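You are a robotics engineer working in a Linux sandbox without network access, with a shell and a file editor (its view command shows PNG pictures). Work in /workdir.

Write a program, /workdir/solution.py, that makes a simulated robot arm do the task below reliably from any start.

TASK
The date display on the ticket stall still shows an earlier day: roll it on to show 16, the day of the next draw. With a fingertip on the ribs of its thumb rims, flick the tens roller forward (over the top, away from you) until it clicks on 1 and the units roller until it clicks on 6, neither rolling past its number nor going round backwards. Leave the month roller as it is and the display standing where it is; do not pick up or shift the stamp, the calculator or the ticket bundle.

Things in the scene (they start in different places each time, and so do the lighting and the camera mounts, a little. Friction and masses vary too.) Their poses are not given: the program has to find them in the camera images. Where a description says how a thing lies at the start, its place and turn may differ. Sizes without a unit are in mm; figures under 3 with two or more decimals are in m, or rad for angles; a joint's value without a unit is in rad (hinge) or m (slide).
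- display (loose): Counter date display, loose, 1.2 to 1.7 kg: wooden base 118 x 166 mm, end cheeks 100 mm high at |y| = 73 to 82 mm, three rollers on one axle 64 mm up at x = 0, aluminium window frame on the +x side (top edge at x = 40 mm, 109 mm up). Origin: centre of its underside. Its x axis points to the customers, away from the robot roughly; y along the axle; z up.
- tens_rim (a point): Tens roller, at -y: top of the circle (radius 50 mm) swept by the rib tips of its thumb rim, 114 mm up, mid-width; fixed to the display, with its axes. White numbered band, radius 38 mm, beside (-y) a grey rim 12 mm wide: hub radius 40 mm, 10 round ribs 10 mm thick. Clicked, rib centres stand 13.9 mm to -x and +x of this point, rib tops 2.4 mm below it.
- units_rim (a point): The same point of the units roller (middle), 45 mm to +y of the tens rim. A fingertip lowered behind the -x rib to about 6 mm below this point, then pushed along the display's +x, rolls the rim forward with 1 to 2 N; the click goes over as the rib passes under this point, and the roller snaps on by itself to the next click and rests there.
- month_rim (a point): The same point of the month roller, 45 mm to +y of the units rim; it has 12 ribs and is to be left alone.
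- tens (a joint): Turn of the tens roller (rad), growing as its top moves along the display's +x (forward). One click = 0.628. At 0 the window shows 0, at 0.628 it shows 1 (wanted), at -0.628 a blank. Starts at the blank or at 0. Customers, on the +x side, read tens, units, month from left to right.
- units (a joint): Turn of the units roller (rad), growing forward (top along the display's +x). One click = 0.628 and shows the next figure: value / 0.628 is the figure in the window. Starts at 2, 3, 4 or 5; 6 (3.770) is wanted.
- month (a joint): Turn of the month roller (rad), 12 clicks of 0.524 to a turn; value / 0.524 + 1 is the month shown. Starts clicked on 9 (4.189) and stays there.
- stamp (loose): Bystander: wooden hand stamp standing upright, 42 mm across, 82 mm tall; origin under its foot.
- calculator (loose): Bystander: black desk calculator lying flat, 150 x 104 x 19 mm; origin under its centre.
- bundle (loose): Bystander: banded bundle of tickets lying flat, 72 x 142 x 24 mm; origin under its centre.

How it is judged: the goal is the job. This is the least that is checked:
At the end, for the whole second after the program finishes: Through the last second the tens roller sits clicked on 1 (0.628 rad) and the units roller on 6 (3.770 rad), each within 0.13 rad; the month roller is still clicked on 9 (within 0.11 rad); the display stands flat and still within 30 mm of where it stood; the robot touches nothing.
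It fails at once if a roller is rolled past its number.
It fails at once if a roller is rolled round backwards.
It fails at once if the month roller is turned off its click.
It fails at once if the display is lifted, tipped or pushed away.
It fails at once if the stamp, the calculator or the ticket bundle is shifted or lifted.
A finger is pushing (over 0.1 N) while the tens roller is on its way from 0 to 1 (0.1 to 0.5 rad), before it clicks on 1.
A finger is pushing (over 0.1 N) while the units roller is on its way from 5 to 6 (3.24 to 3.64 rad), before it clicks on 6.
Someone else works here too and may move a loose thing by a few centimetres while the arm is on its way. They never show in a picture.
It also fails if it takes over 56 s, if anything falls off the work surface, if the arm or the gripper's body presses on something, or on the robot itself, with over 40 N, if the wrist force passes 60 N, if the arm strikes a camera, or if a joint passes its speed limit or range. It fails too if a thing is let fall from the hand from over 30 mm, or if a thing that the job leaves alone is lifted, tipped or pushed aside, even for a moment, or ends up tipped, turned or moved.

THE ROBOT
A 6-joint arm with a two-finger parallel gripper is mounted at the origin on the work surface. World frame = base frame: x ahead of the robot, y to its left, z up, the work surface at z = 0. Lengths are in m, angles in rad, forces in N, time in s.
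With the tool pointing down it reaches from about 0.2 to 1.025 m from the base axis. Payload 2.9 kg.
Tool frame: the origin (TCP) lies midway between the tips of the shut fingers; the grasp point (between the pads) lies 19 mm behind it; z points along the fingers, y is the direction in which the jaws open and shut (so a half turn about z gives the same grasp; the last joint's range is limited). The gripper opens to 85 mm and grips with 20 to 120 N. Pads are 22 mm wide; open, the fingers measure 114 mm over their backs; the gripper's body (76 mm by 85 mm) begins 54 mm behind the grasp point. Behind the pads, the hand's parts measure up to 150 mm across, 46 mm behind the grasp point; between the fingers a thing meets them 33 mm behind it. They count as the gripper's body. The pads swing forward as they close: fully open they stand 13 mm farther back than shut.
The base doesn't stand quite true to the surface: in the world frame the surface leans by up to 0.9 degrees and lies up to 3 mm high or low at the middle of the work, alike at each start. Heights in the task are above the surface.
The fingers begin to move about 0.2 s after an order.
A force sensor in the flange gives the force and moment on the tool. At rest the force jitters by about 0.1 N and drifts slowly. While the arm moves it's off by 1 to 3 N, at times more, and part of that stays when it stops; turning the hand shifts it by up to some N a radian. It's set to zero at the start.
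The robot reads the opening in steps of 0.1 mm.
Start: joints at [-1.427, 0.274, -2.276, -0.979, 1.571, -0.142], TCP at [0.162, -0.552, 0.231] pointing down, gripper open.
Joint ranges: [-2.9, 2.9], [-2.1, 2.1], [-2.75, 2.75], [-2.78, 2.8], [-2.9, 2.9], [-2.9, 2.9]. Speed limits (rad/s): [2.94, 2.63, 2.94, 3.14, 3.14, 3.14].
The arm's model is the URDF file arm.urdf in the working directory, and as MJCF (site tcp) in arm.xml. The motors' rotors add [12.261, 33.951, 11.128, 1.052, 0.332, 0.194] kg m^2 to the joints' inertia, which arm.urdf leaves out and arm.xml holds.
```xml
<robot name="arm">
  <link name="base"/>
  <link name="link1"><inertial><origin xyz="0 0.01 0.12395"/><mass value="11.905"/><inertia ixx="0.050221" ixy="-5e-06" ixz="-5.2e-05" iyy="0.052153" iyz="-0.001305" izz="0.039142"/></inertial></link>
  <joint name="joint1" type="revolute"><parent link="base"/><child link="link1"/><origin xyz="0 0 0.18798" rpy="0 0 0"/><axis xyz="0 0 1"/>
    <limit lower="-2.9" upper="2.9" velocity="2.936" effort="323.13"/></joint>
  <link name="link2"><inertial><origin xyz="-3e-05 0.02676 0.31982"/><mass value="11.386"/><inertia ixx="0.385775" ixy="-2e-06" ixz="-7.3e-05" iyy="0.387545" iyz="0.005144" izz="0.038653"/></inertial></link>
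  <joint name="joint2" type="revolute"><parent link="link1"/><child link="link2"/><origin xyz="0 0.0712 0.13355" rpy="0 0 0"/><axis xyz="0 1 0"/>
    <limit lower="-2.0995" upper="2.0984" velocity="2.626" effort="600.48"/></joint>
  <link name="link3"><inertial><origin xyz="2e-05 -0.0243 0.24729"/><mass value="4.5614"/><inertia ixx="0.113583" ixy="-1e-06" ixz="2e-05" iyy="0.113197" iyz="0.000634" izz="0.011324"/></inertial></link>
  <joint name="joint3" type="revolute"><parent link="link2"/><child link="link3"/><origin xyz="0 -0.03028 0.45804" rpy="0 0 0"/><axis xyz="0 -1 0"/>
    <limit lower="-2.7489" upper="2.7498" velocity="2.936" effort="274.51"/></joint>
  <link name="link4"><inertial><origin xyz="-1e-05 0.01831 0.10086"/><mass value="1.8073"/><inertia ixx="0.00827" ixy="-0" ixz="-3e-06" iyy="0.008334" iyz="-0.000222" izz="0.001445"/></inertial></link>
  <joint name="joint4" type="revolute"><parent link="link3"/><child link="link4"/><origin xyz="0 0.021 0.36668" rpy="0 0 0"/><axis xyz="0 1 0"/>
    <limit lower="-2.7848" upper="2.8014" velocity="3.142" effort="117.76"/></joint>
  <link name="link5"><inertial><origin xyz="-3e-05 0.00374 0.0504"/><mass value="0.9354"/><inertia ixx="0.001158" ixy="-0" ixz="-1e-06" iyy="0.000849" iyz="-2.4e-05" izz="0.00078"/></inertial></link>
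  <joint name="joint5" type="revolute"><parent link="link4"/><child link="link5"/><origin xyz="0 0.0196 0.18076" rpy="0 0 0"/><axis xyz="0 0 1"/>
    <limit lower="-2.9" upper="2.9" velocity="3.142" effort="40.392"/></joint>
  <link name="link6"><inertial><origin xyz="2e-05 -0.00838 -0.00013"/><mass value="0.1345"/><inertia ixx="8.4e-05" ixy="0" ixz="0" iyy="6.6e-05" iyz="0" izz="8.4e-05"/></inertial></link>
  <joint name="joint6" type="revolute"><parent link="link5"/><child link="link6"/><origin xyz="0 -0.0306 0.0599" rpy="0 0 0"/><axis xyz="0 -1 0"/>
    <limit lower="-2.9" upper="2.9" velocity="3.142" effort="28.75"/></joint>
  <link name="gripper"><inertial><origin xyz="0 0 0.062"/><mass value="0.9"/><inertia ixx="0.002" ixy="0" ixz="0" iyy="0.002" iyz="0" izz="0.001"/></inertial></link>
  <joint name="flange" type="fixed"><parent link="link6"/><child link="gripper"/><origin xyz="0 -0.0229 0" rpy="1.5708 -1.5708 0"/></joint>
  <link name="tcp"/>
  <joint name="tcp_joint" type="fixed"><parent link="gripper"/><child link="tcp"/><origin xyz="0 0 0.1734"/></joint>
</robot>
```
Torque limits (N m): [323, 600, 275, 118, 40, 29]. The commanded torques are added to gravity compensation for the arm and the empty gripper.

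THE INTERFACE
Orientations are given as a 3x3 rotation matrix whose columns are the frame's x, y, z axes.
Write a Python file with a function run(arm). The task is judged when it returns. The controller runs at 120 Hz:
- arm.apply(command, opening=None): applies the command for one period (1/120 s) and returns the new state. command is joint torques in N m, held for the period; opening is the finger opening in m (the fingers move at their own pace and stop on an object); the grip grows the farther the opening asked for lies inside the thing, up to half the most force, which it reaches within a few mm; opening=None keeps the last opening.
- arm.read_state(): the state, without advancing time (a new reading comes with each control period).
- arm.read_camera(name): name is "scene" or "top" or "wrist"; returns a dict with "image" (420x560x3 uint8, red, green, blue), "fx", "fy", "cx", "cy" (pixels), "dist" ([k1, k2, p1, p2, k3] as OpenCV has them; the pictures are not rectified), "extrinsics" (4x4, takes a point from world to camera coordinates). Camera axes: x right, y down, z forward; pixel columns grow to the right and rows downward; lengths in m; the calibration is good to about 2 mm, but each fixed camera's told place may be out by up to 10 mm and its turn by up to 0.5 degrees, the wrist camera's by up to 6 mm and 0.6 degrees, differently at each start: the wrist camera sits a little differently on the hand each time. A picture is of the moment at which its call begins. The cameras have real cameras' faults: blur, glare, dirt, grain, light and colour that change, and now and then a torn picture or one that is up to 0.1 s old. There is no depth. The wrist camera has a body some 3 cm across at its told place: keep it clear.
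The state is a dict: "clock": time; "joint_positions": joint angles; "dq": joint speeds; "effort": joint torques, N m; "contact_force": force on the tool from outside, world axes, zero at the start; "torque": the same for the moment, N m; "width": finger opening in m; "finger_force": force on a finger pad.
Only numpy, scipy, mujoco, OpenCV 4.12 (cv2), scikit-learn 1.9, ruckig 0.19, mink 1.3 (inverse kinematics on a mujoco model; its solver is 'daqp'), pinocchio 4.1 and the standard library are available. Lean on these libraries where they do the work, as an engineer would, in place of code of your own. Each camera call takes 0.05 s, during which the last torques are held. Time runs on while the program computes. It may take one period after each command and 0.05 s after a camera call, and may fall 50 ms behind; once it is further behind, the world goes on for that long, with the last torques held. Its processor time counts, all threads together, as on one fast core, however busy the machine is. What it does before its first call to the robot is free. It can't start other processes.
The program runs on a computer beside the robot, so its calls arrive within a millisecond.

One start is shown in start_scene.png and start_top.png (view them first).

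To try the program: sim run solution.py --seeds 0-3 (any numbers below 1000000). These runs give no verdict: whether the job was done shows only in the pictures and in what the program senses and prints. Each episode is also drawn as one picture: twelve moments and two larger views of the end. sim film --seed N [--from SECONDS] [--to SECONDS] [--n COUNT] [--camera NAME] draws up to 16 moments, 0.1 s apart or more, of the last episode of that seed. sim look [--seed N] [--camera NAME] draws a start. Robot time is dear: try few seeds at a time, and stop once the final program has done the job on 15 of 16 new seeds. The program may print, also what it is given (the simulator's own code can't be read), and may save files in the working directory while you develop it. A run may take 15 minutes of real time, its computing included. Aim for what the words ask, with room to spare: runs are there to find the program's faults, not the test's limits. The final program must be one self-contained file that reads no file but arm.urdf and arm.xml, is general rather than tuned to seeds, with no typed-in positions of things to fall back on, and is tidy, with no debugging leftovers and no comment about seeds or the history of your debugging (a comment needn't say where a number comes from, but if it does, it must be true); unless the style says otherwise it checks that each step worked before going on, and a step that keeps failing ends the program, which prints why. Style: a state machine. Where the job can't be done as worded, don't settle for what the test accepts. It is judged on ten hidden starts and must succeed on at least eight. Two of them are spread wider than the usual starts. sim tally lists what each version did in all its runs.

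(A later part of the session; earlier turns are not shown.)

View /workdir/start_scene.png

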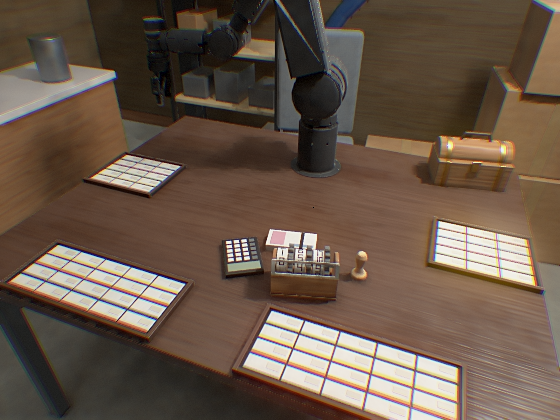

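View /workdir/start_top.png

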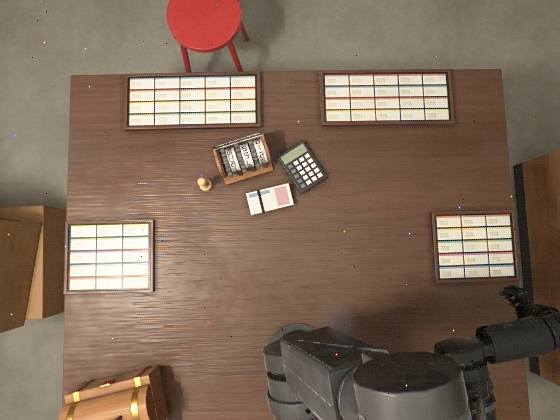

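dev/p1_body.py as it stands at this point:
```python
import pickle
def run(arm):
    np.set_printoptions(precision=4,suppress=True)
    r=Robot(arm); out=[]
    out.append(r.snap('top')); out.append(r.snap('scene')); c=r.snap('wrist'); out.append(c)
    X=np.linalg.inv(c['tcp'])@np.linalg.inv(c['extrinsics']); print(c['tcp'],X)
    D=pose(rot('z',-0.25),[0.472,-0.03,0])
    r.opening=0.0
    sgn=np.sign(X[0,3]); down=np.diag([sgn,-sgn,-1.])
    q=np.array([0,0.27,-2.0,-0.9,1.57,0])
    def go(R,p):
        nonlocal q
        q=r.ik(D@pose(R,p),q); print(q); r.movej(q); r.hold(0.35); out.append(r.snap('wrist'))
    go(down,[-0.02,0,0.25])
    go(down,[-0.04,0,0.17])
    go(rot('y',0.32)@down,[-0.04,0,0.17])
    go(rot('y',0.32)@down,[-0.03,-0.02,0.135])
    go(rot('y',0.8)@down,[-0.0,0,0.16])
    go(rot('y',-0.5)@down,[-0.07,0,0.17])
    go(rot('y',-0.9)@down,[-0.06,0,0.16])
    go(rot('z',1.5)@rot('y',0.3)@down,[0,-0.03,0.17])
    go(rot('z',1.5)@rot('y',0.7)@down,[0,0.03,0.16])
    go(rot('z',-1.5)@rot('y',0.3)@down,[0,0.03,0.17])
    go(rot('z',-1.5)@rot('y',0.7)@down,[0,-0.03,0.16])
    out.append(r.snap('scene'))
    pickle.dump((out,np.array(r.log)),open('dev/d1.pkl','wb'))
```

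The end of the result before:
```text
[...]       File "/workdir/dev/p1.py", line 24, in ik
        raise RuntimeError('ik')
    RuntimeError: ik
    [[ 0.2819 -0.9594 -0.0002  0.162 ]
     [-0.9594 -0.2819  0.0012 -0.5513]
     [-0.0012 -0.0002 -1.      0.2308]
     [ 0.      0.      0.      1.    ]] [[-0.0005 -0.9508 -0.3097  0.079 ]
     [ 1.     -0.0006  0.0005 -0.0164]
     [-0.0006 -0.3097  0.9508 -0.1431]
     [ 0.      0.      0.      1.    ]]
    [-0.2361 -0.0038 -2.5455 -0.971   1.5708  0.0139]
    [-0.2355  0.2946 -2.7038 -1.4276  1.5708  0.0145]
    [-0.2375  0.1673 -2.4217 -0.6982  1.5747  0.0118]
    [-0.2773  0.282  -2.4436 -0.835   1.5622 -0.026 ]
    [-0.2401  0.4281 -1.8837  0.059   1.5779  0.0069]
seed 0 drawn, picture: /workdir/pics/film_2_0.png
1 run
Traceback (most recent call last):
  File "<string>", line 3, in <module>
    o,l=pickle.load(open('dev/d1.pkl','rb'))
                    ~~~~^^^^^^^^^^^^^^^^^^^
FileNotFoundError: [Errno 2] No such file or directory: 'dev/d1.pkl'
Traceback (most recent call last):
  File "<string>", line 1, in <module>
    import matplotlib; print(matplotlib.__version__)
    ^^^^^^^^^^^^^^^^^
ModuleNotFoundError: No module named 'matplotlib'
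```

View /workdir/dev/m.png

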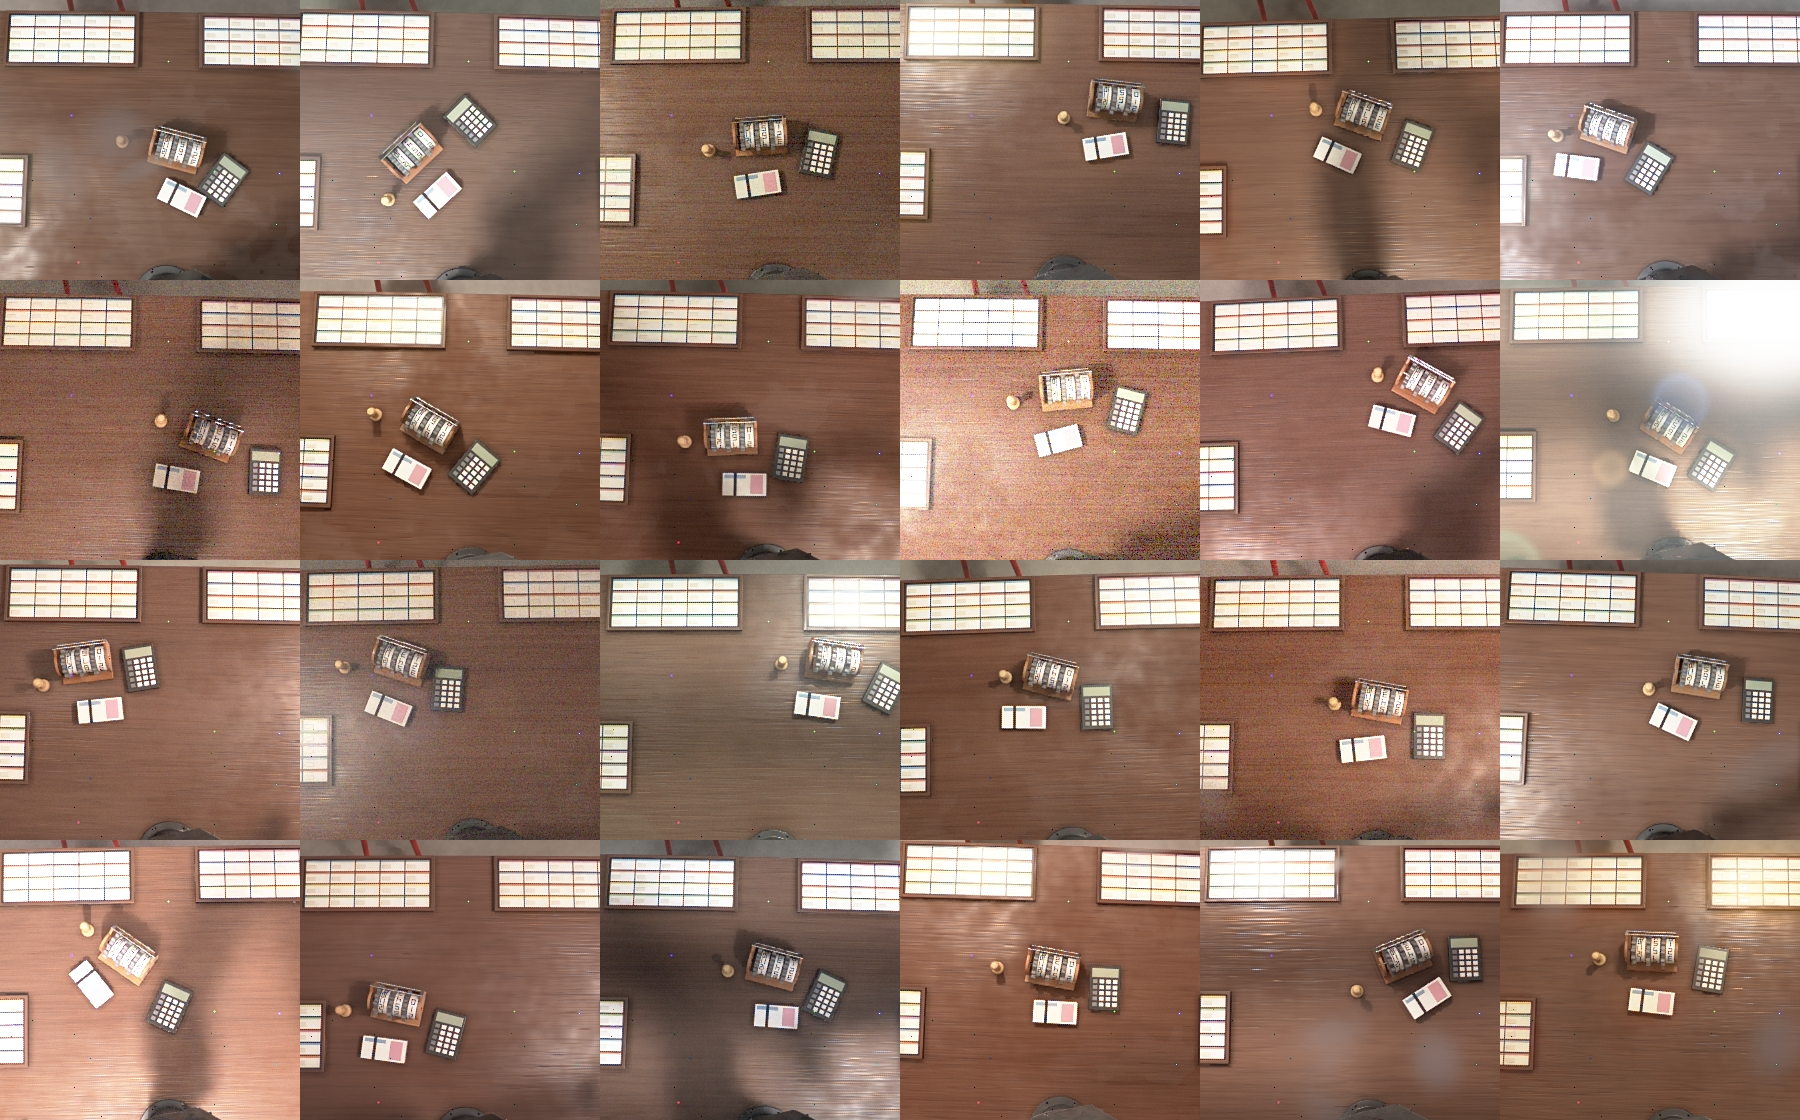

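```bash
cd /workdir; python3 - <<'E'
s=open('dev/p1_body.py').read()
s=s.replace("go(rot('y',-0.5)@down,[-0.07,0,0.17])","go(rot('y',0.32)@down,[-0.07,0,0.22])").replace("go(rot('y',-0.9)@down,[-0.06,0,0.16])","go(rot('y',0.32)@down,[-0.05,0,0.15])")
s=s.replace("q=r.ik(D@pose(R,p),q); print(q);","""try: q=r.ik(D@pose(R,p),q)
        except RuntimeError: print('skip')
        print(q);""")
s=s.replace("rot('z',1.5)","rot('z',1.2)").replace("rot('z',-1.5)","rot('z',-1.2)")
open('dev/p1_body.py','w').write(s)
E
cat dev/motion.py dev/p1_body.py > dev/p1.py; sim run dev/p1.py --seeds 0
python3 -c "
import pickle,cv2,numpy as np
o,l=pickle.load(open('dev/d1.pkl','rb'))
ims=[c['image'][...,::-1] for c in o[3:]]
cv2.imwrite('dev/m.png',np.vstack([np.hstack(ims[i*3:i*3+3]) for i in range(4)]))
"
```

View /workdir/dev/m.png

```text
seed 0: ran (19.36 s)
  peaks (forces smoothed over 0.04 s; joint_speed as a share of its limit): {'wrist_N': 1.78, 'joint_speed': 0.44}
  printed:
    [[ 0.2819 -0.9594 -0.0002  0.162 ]
     [-0.9594 -0.2819  0.0012 -0.5513]
     [-0.0012 -0.0002 -1.      0.2308]
     [ 0.      0.      0.      1.    ]] [[-0.0005 -0.9508 -0.3097  0.079 ]
     [ 1.     -0.0006  0.0005 -0.0164]
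     [-0.0006 -0.3097  0.9508 -0.1431]
     [ 0.      0.      0.      1.    ]]
    [-0.2361 -0.0038 -2.5455 -0.971   1.5708  0.0139]
    [-0.2355  0.2946 -2.7038 -1.4276  1.5708  0.0145]
    [-0.2375  0.1673 -2.4217 -0.6982  1.5747  0.0118]
    [-0.2773  0.282  -2.4436 -0.835   1.5622 -0.026 ]
    [-0.2401  0.4281 -1.8837  0.059   1.5779  0.0069]
    [-0.2367 -0.0242 -2.416  -0.5011  1.575   0.0126]
    [-0.2373  0.2103 -2.4702 -0.7898  1.5748  0.0121]
    [-0.1716  0.2826 -2.4945 -1.0728  1.3013 -1.1035]
    [ 0.0642  0.347  -2.2089 -0.4954  1.0485 -0.7525]
    [-0.304   0.2731 -2.5262 -1.1016  1.8434  1.1286]
    [-0.5569  0.267  -2.3502 -0.5606  2.0966  0.76  ]
seed 0 drawn, picture: /workdir/pics/film_3_0.png
1 run
```

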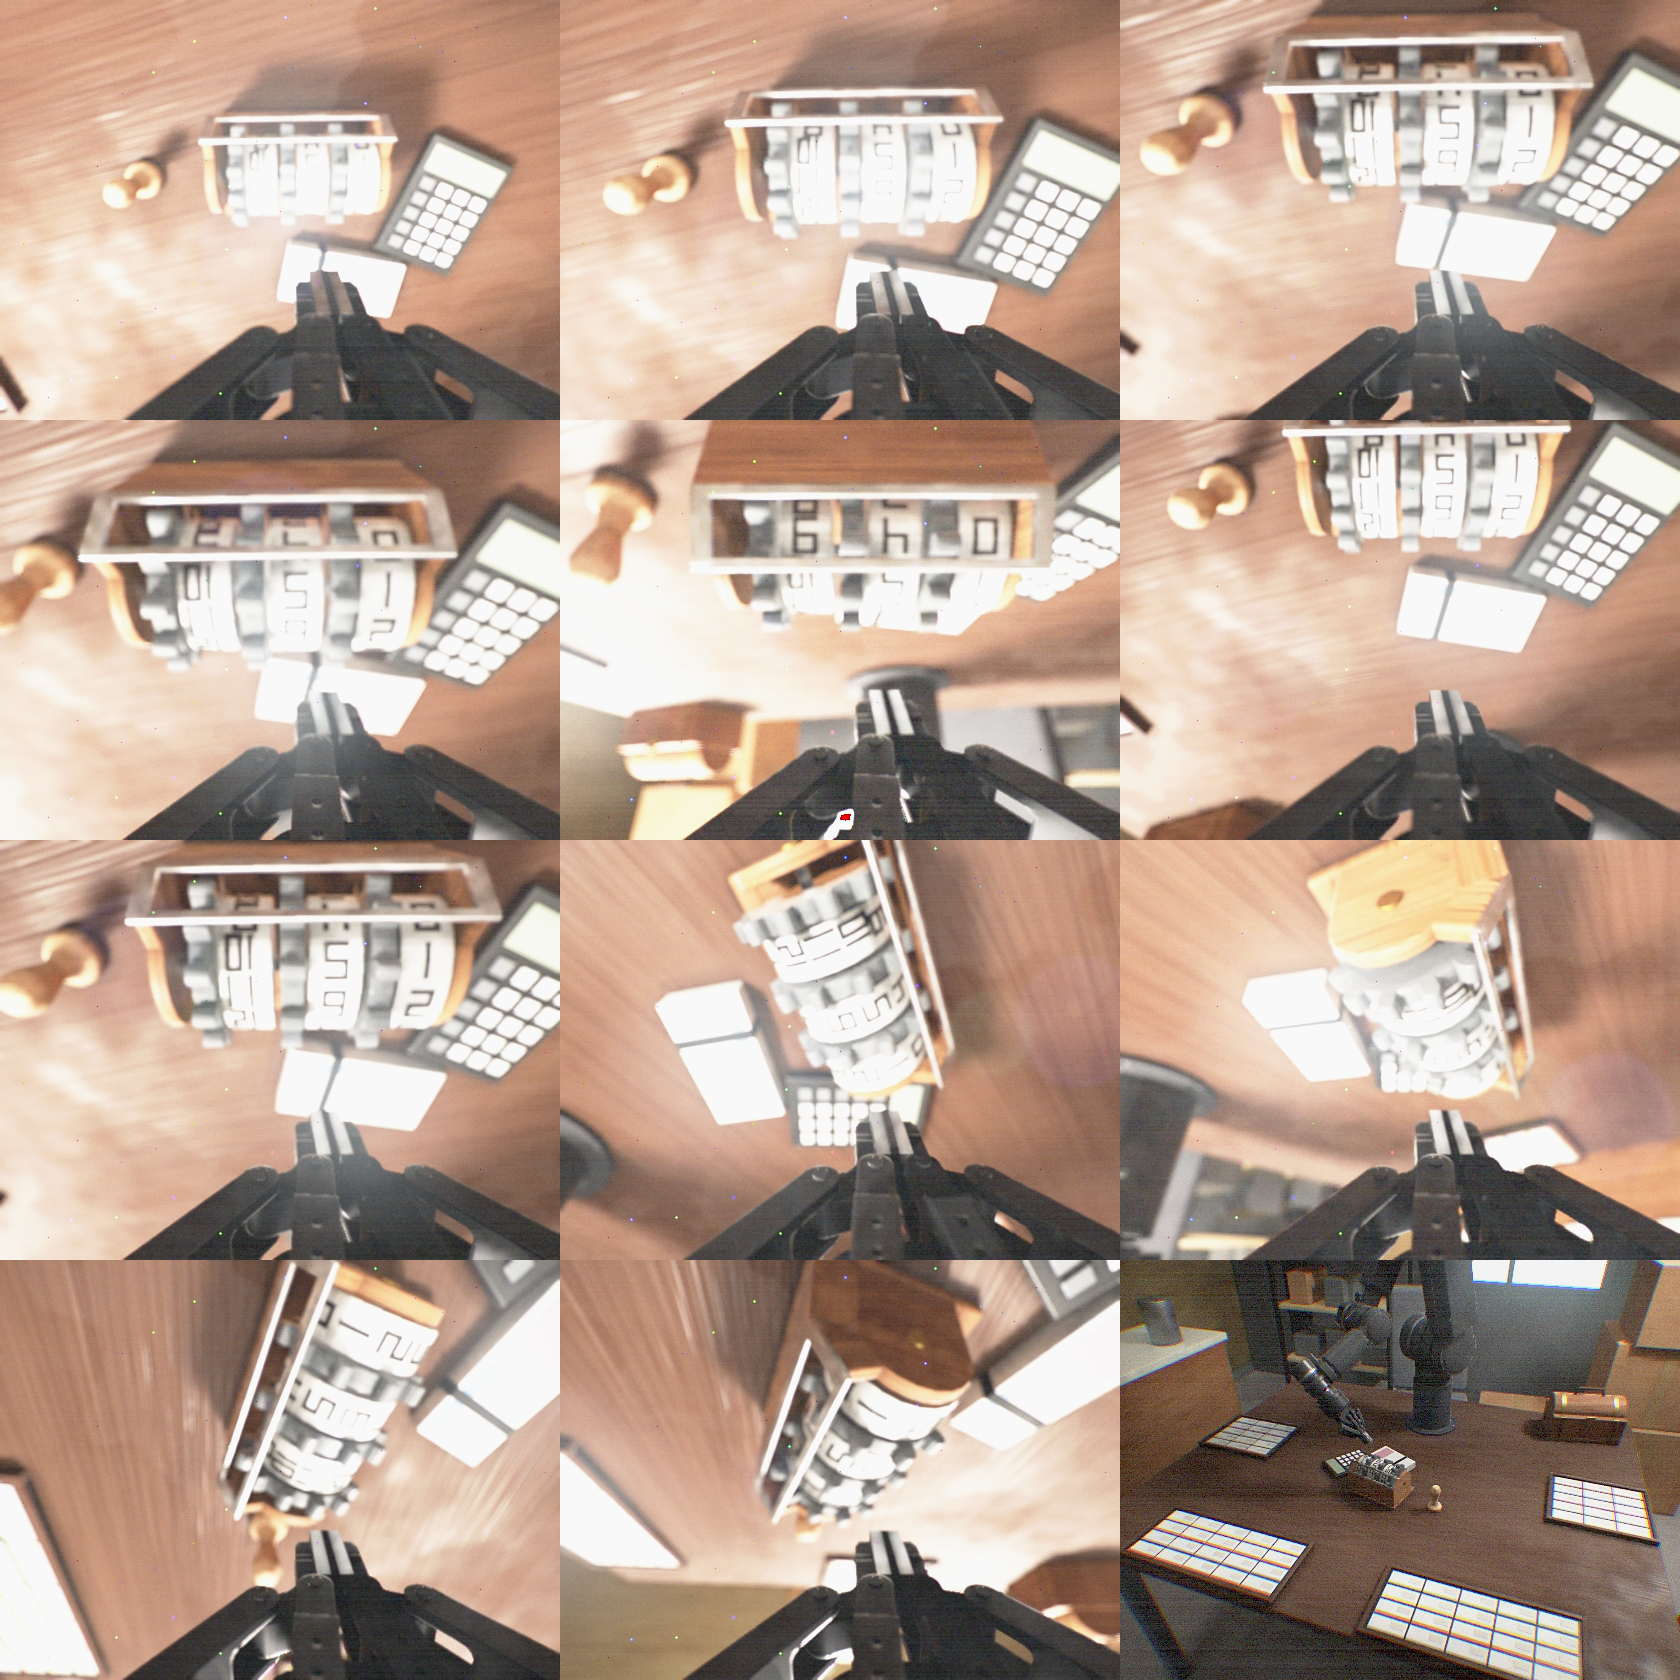

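```bash
cd /workdir; cat > dev/plot.py <<'E'
import cv2,numpy as np
def plot(t,rows,fn,W=1600,H=200):
    ims=[]
    cols=[(255,0,0),(0,150,0),(0,0,255),(0,160,200),(200,0,200),(0,0,0)]
    for name,y in rows:
        y=np.asarray(y).reshape(len(t),-1); lo,hi=y.min(),y.max()+1e-12
        im=np.full((H,W,3),255,np.uint8)
        for s in np.arange(np.ceil(t[0]),t[-1]):
            x=int((s-t[0])/(t[-1]-t[0])*(W-1)); cv2.line(im,(x,0),(x,H),(220,220,220)); cv2.putText(im,f'{s:.0f}',(x,H-4),0,0.35,(0,0,0))
        if lo<0<hi: y0=int((hi)/(hi-lo)*(H-1)); cv2.line(im,(0,y0),(W,y0),(200,200,200))
        for k in range(y.shape[1]):
            p=np.c_[(t-t[0])/(t[-1]-t[0])*(W-1),(hi-y[:,k])/(hi-lo)*(H-1)].astype(np.int32)
            cv2.polylines(im,[p],False,cols[k%6],1,cv2.LINE_AA)
        cv2.putText(im,f'{name} [{lo:.3g},{hi:.3g}]',(5,14),0,0.5,(0,0,0)); im[-1]=0; ims.append(im)
    cv2.imwrite(fn,np.vstack(ims))
E
python3 -c "
import pickle,cv2,numpy as np,sys
sys.path.insert(0,'dev')
from plot import plot
o,l=pickle.load(open('dev/d1.pkl','rb'))
ims=[cv2.resize(o[i]['image'][:280,:,::-1],None,fx=1.7,fy=1.7,interpolation=cv2.INTER_CUBIC) for i in (4,6,7,9,10,11,12,13)]
ims=[(255*(i/255.)**2.2).astype(np.uint8) for i in ims]
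cv2.imwrite('dev/m.png',np.vstack([np.hstack(ims[i*2:i*2+2]) for i in range(4)]))
plot(l[:,0],[('v',l[:,7:13]),('e mrad',1e3*(l[:,1:7]-l[:,13:19])),('tau',l[:,25:31]),('F',l[:,31:34]),('w',l[:,37])],'dev/p.png')
"
```

View /workdir/dev/m.png

View /workdir/dev/p.png

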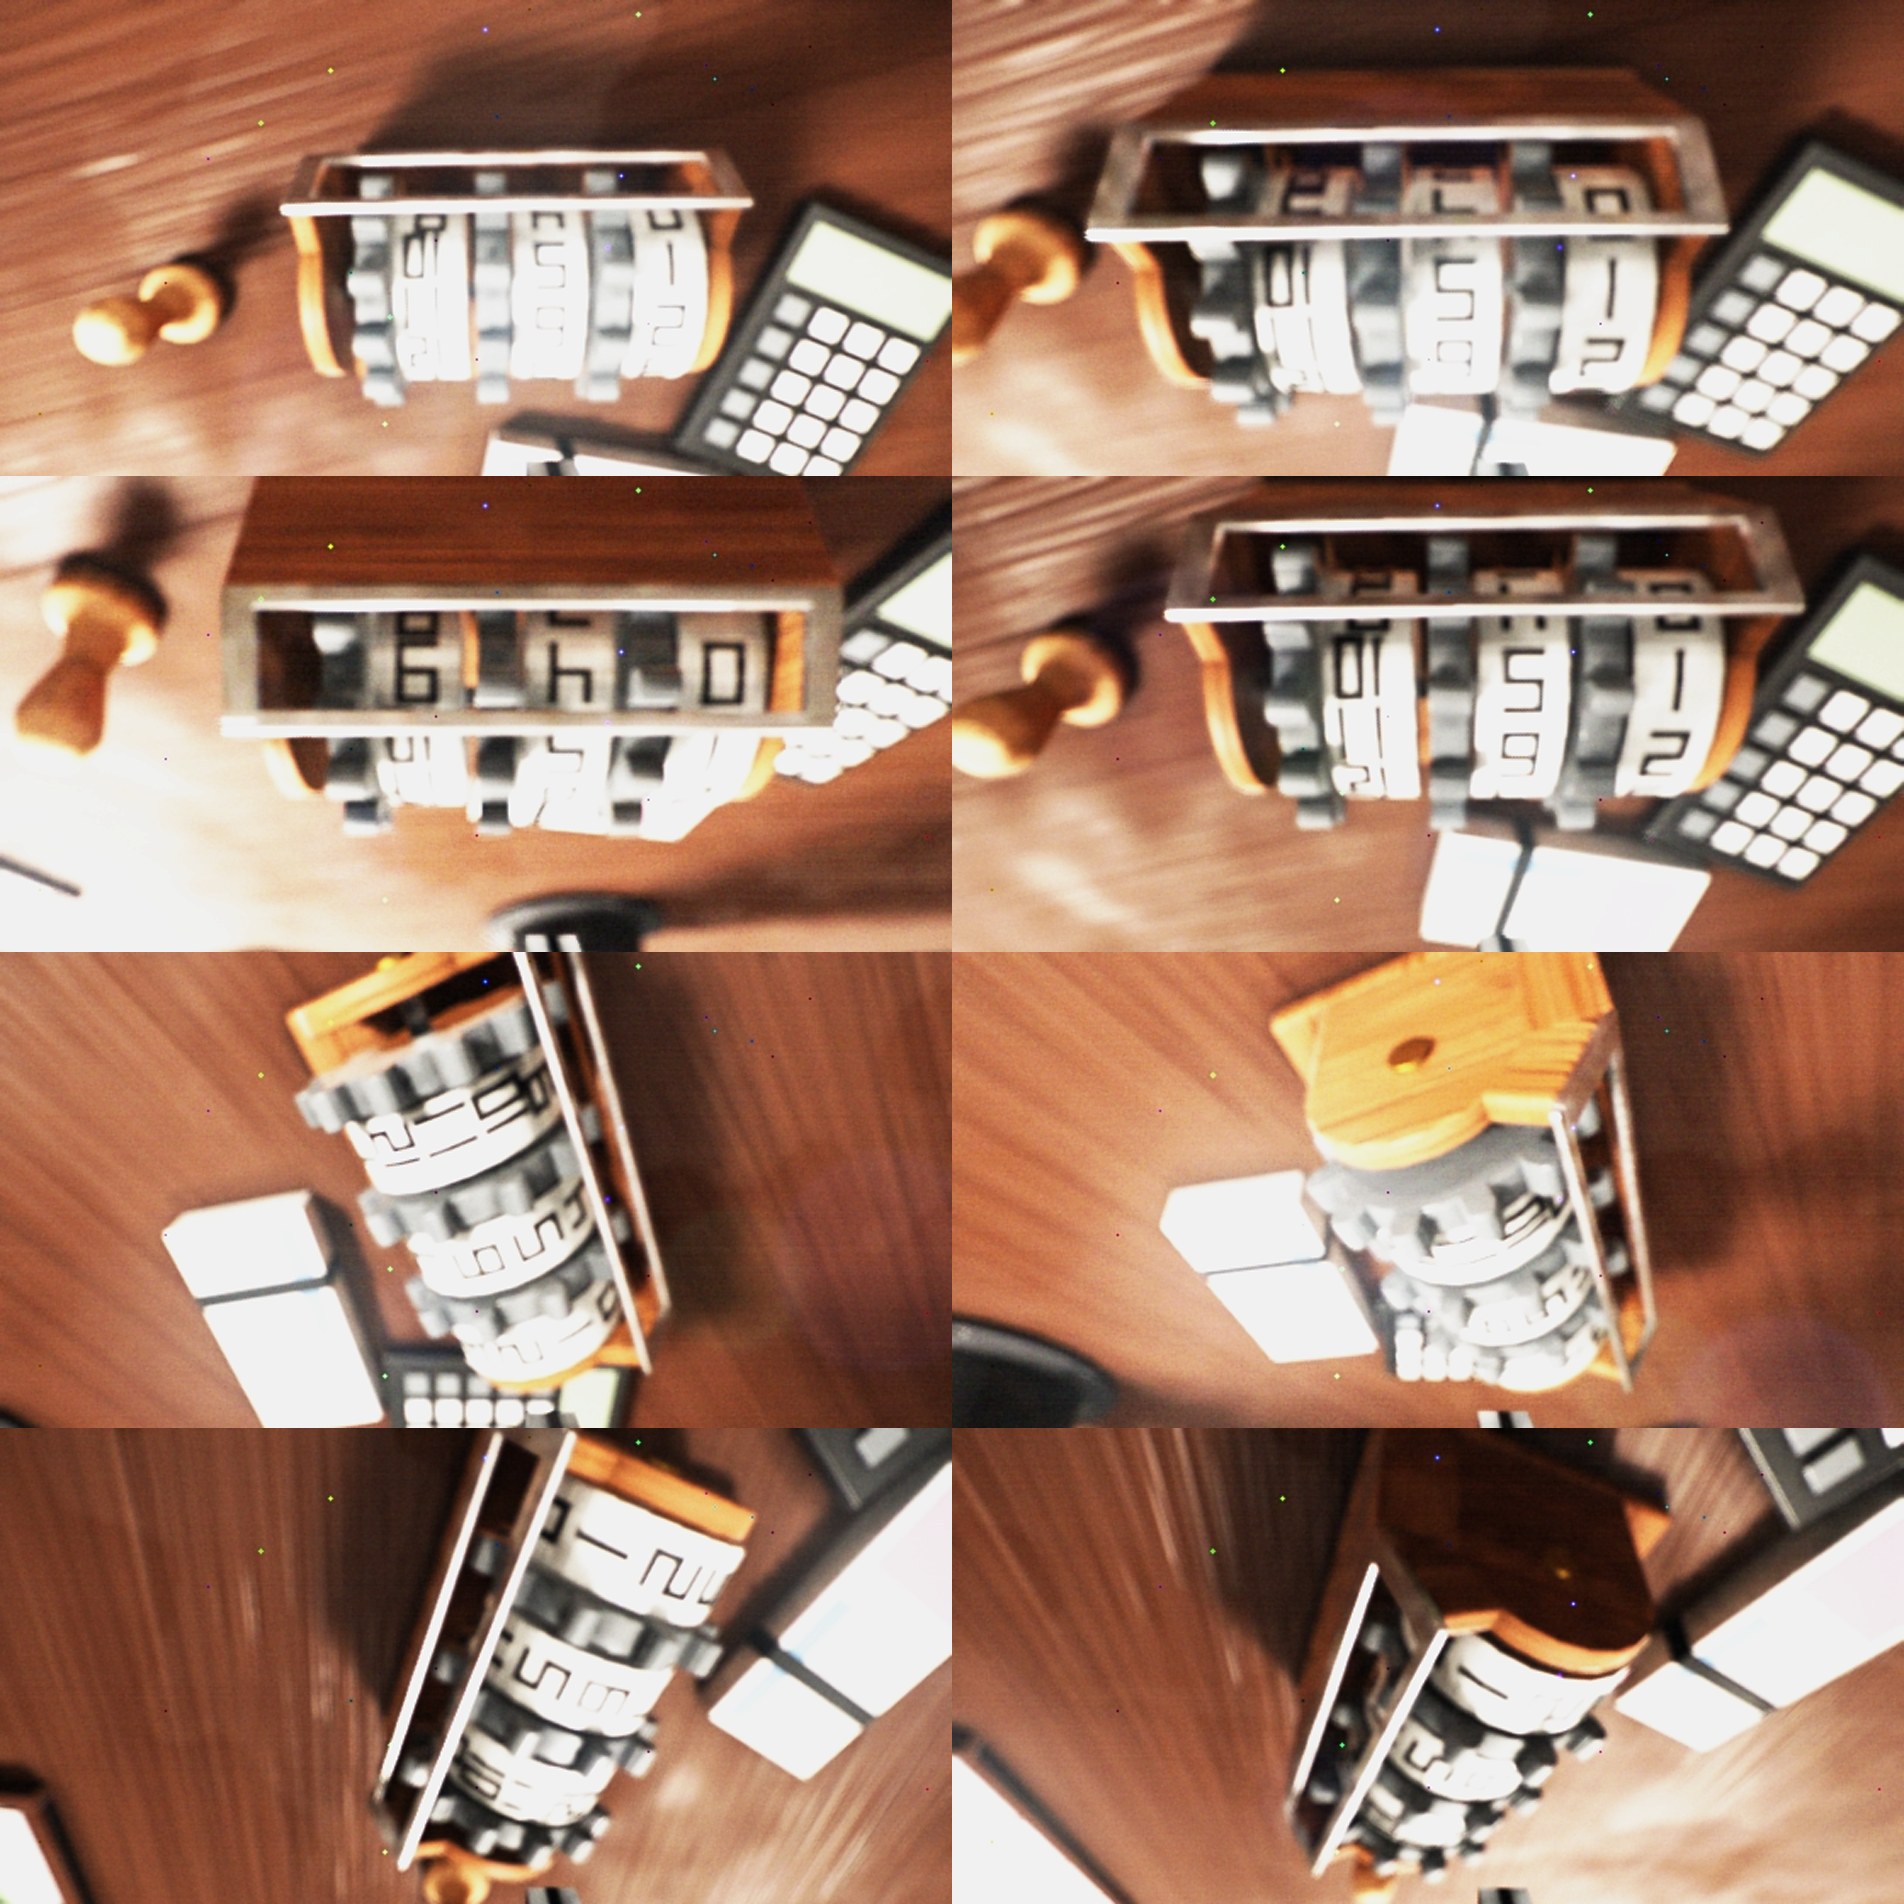

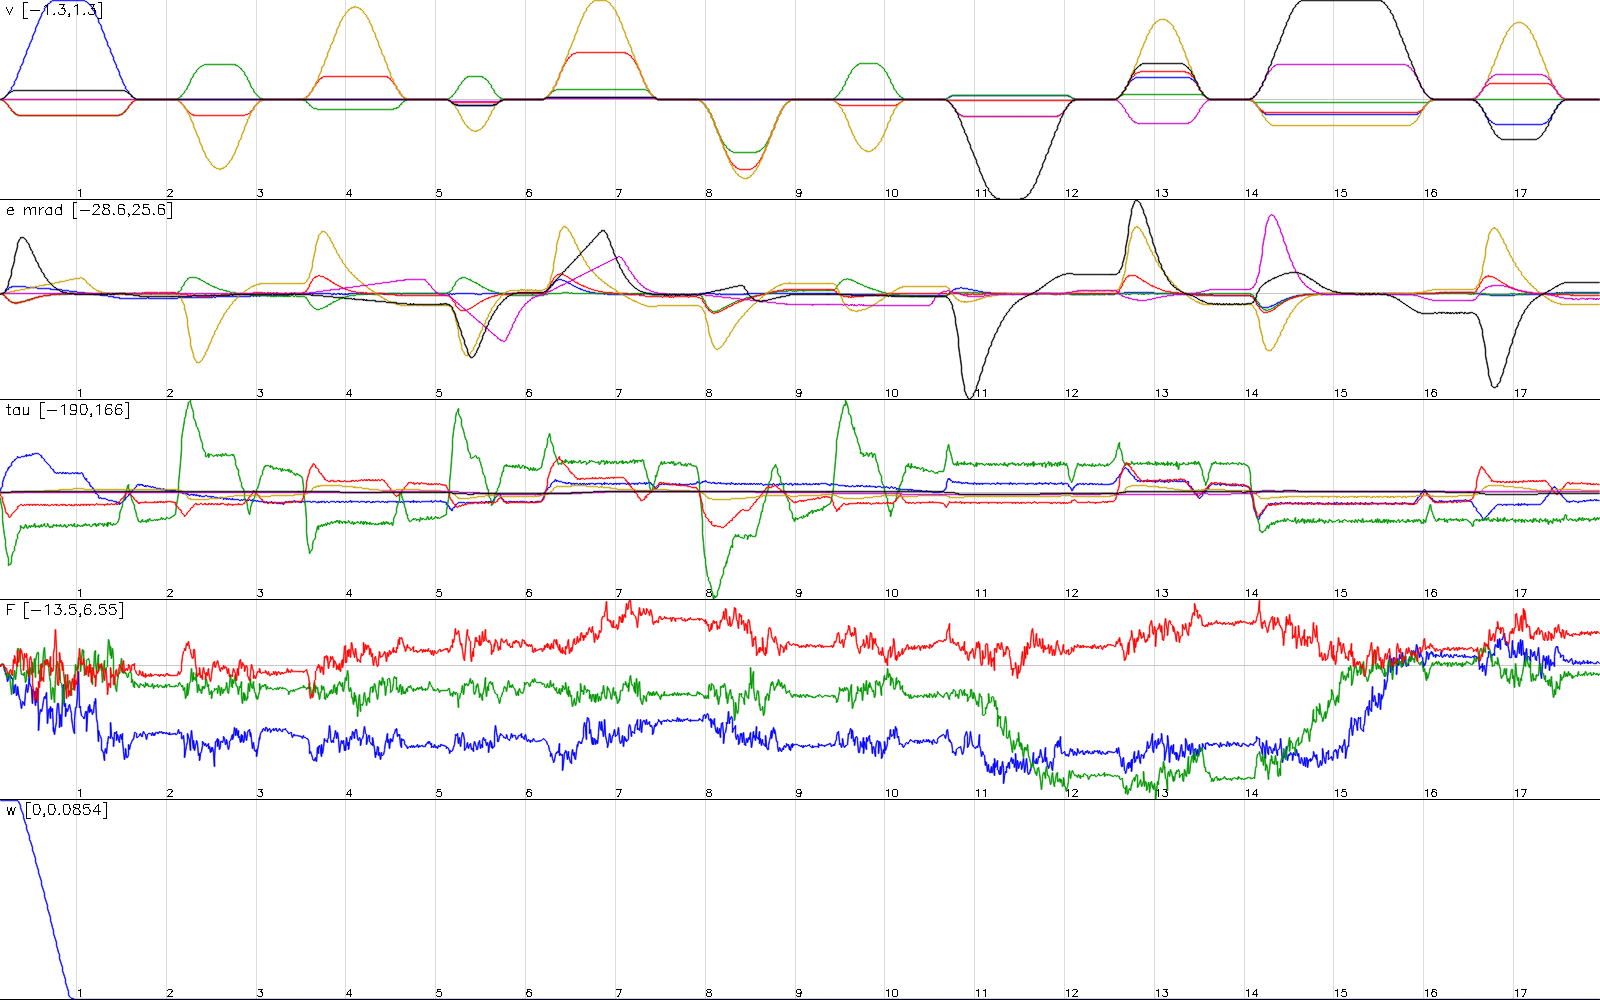

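```bash
cd /workdir; cat > dev/fric.py <<'E'
import pickle,cv2,numpy as np,sys,mujoco
from scipy.signal import savgol_filter
o,l=pickle.load(open(sys.argv[1],'rb'))[:2]
np.set_printoptions(precision=3,suppress=True,linewidth=200)
m=mujoco.MjModel.from_xml_path('arm.xml');d=mujoco.MjData(m)
t=l[:,0];q=l[:,13:19];dq=l[:,19:25];tau=l[:,25:31]
dt=np.diff(t); print('gaps',np.round(dt[dt>0.009],3))
v=savgol_filter(q,9,3,deriv=1,delta=1/120,axis=0);a=savgol_filter(dq,9,2,deriv=1,delta=1/120,axis=0)
tf=savgol_filter(tau,9,1,axis=0)
ok=np.convolve(np.r_[dt>0.009,0],np.ones(13),'same')==0
res=[];G=[]
for i in range(len(t)):
    d.qpos[:]=q[i];d.qvel[:]=0;mujoco.mj_forward(m,d);g=d.qfrc_bias.copy();d.qvel[:]=v[i];mujoco.mj_forward(m,d)
    f=np.zeros(6);mujoco.mj_mulM(m,d,f,a[i]);res.append(f+d.qfrc_bias-g);G.append(g)
res=np.array(res);G=np.array(G)
ims=[]
for j in range(6):
    best=[]
    for lag in range(0,5):
        r=np.roll(tf[:,j],lag)-res[:,j]; k=ok&(abs(v[:,j])>0.02)
        A=np.c_[np.sign(v[k,j]),v[k,j],np.ones(k.sum()),a[k,j]]
        c=np.linalg.lstsq(A,r[k],rcond=None)[0]; best.append((np.std(A@c-r[k]),lag,c))
    print(j,[round(b[0],2) for b in best],min(best,key=lambda b:b[0])[2],'G',G[:,j].min(),G[:,j].max())
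    r=np.roll(tf[:,j],1)-res[:,j]
    im=np.full((400,500,3),255,np.uint8);s=abs(r[ok]).max();x=np.sign(v[:,j])*abs(v[:,j])**.5
    for xx,yy in zip(x[ok],r[ok]): cv2.circle(im,(int(250+xx*210),int(200-yy/s*195)),1,(0,0,0))
    cv2.putText(im,f'{j} {s:.1f}',(5,15),0,.5,(0,0,255));ims.append(im)
cv2.imwrite('dev/p.png',np.vstack([np.hstack(ims[:3]),np.hstack(ims[3:])]))
# dq lag and noise
for lag in range(3): print(lag,np.std((dq-np.roll(v,lag,0))[ok],axis=0))
print(q[205:235]*1e3)
E
python3 dev/fric.py dev/d1.pkl
```

View /workdir/dev/p.png

```text
gaps [0.058 0.058 0.058 0.058 0.058 0.058 0.058 0.058 0.058 0.058]
0 [np.float64(0.52), np.float64(0.48), np.float64(1.15), np.float64(1.88), np.float64(2.62)] [15.918 15.761 -0.016 -0.301] G 0.0 0.0
1 [np.float64(1.53), np.float64(1.66), np.float64(3.69), np.float64(5.98), np.float64(8.34)] [49.17  40.407 -0.06  -0.556] G -52.25653121339519 -19.944598795837802
2 [np.float64(0.53), np.float64(0.58), np.float64(1.38), np.float64(2.26), np.float64(3.17)] [17.462 13.864 -0.045 -0.167] G 9.848458591595875 22.504568745822805
3 [np.float64(0.06), np.float64(0.1), np.float64(0.23), np.float64(0.38), np.float64(0.55)] [ 6.392  3.041  0.009 -0.005] G -6.379245528105109 -3.6675457159728815
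4 [np.float64(0.02), np.float64(0.02), np.float64(0.05), np.float64(0.08), np.float64(0.11)] [ 2.273  1.05   0.001 -0.007] G -0.45728149241602717 0.4605963803745448
5 [np.float64(0.01), np.float64(0.02), np.float64(0.04), np.float64(0.07), np.float64(0.1)] [ 1.851  0.884  0.001 -0.   ] G -4.03605711574162e-05 9.077717606879865e-07
0 [0.001 0.001 0.001 0.002 0.002 0.002]
1 [0.006 0.006 0.007 0.014 0.005 0.01 ]
2 [0.013 0.013 0.014 0.028 0.01  0.02 ]
[[ -234.927    -3.913 -2545.812  -970.931  1570.793    14.608]
 [ -234.937    -3.979 -2545.829  -970.898  1570.803    14.612]
 [ -234.962    -3.94  -2545.825  -970.916  1570.818    14.608]
 [ -234.925    -3.96  -2545.796  -970.918  1570.804    14.639]
 [ -234.933    -3.94  -2545.809  -970.892  1570.801    14.604]
 [ -234.962    -3.916 -2545.834  -970.907  1570.782    14.618]
 [ -234.931    -3.94  -2545.801  -970.893  1570.81     14.599]
 [ -234.972    -3.925 -2545.777  -970.893  1570.818    14.587]
 [ -234.972    -3.921 -2545.814  -970.889  1570.813    14.584]
 [ -234.961    -3.94  -2545.813  -970.888  1570.788    14.617]
 [ -234.906    -3.963 -2545.837  -970.898  1570.808    14.595]
 [ -234.943    -3.973 -2545.831  -970.921  1570.817    14.6  ]
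 [ -234.945    -3.943 -2545.828  -970.912  1570.761    14.628]
 [ -234.967    -3.924 -2545.803  -970.931  1570.792    14.556]
 [ -234.944    -3.935 -2545.81   -970.895  1570.778    14.588]
 [ -234.944    -3.938 -2545.81   -970.882  1570.776    14.584]
 [ -234.95     -3.949 -2545.784  -970.91   1570.812    14.589]
 [ -234.943    -3.968 -2545.819  -970.919  1570.797    14.601]
 [ -234.926    -3.949 -2545.797  -970.931  1570.819    14.574]
 [ -234.93     -3.953 -2545.803  -970.908  1570.813    14.619]
 [ -234.936    -3.945 -2545.795  -970.912  1570.832    14.571]
 [ -234.949    -3.954 -2545.815  -970.942  1570.792    14.57 ]
 [ -234.919    -3.95  -2545.815  -970.933  1570.806    14.601]
 [ -234.933    -3.979 -2545.785  -970.888  1570.795    14.589]
 [ -234.946    -3.928 -2545.814  -970.923  1570.779    14.58 ]
 [ -234.951    -3.96  -2545.809  -970.902  1570.841    14.581]
 [ -234.957    -3.94  -2545.821  -970.886  1570.808    14.584]
 [ -234.976    -3.964 -2545.845  -970.895  1570.799    14.593]
 [ -234.976    -3.99  -2545.937  -970.918  1570.757    14.594]
 [ -234.977    -3.986 -2546.112  -970.897  1570.807    14.583]]
```

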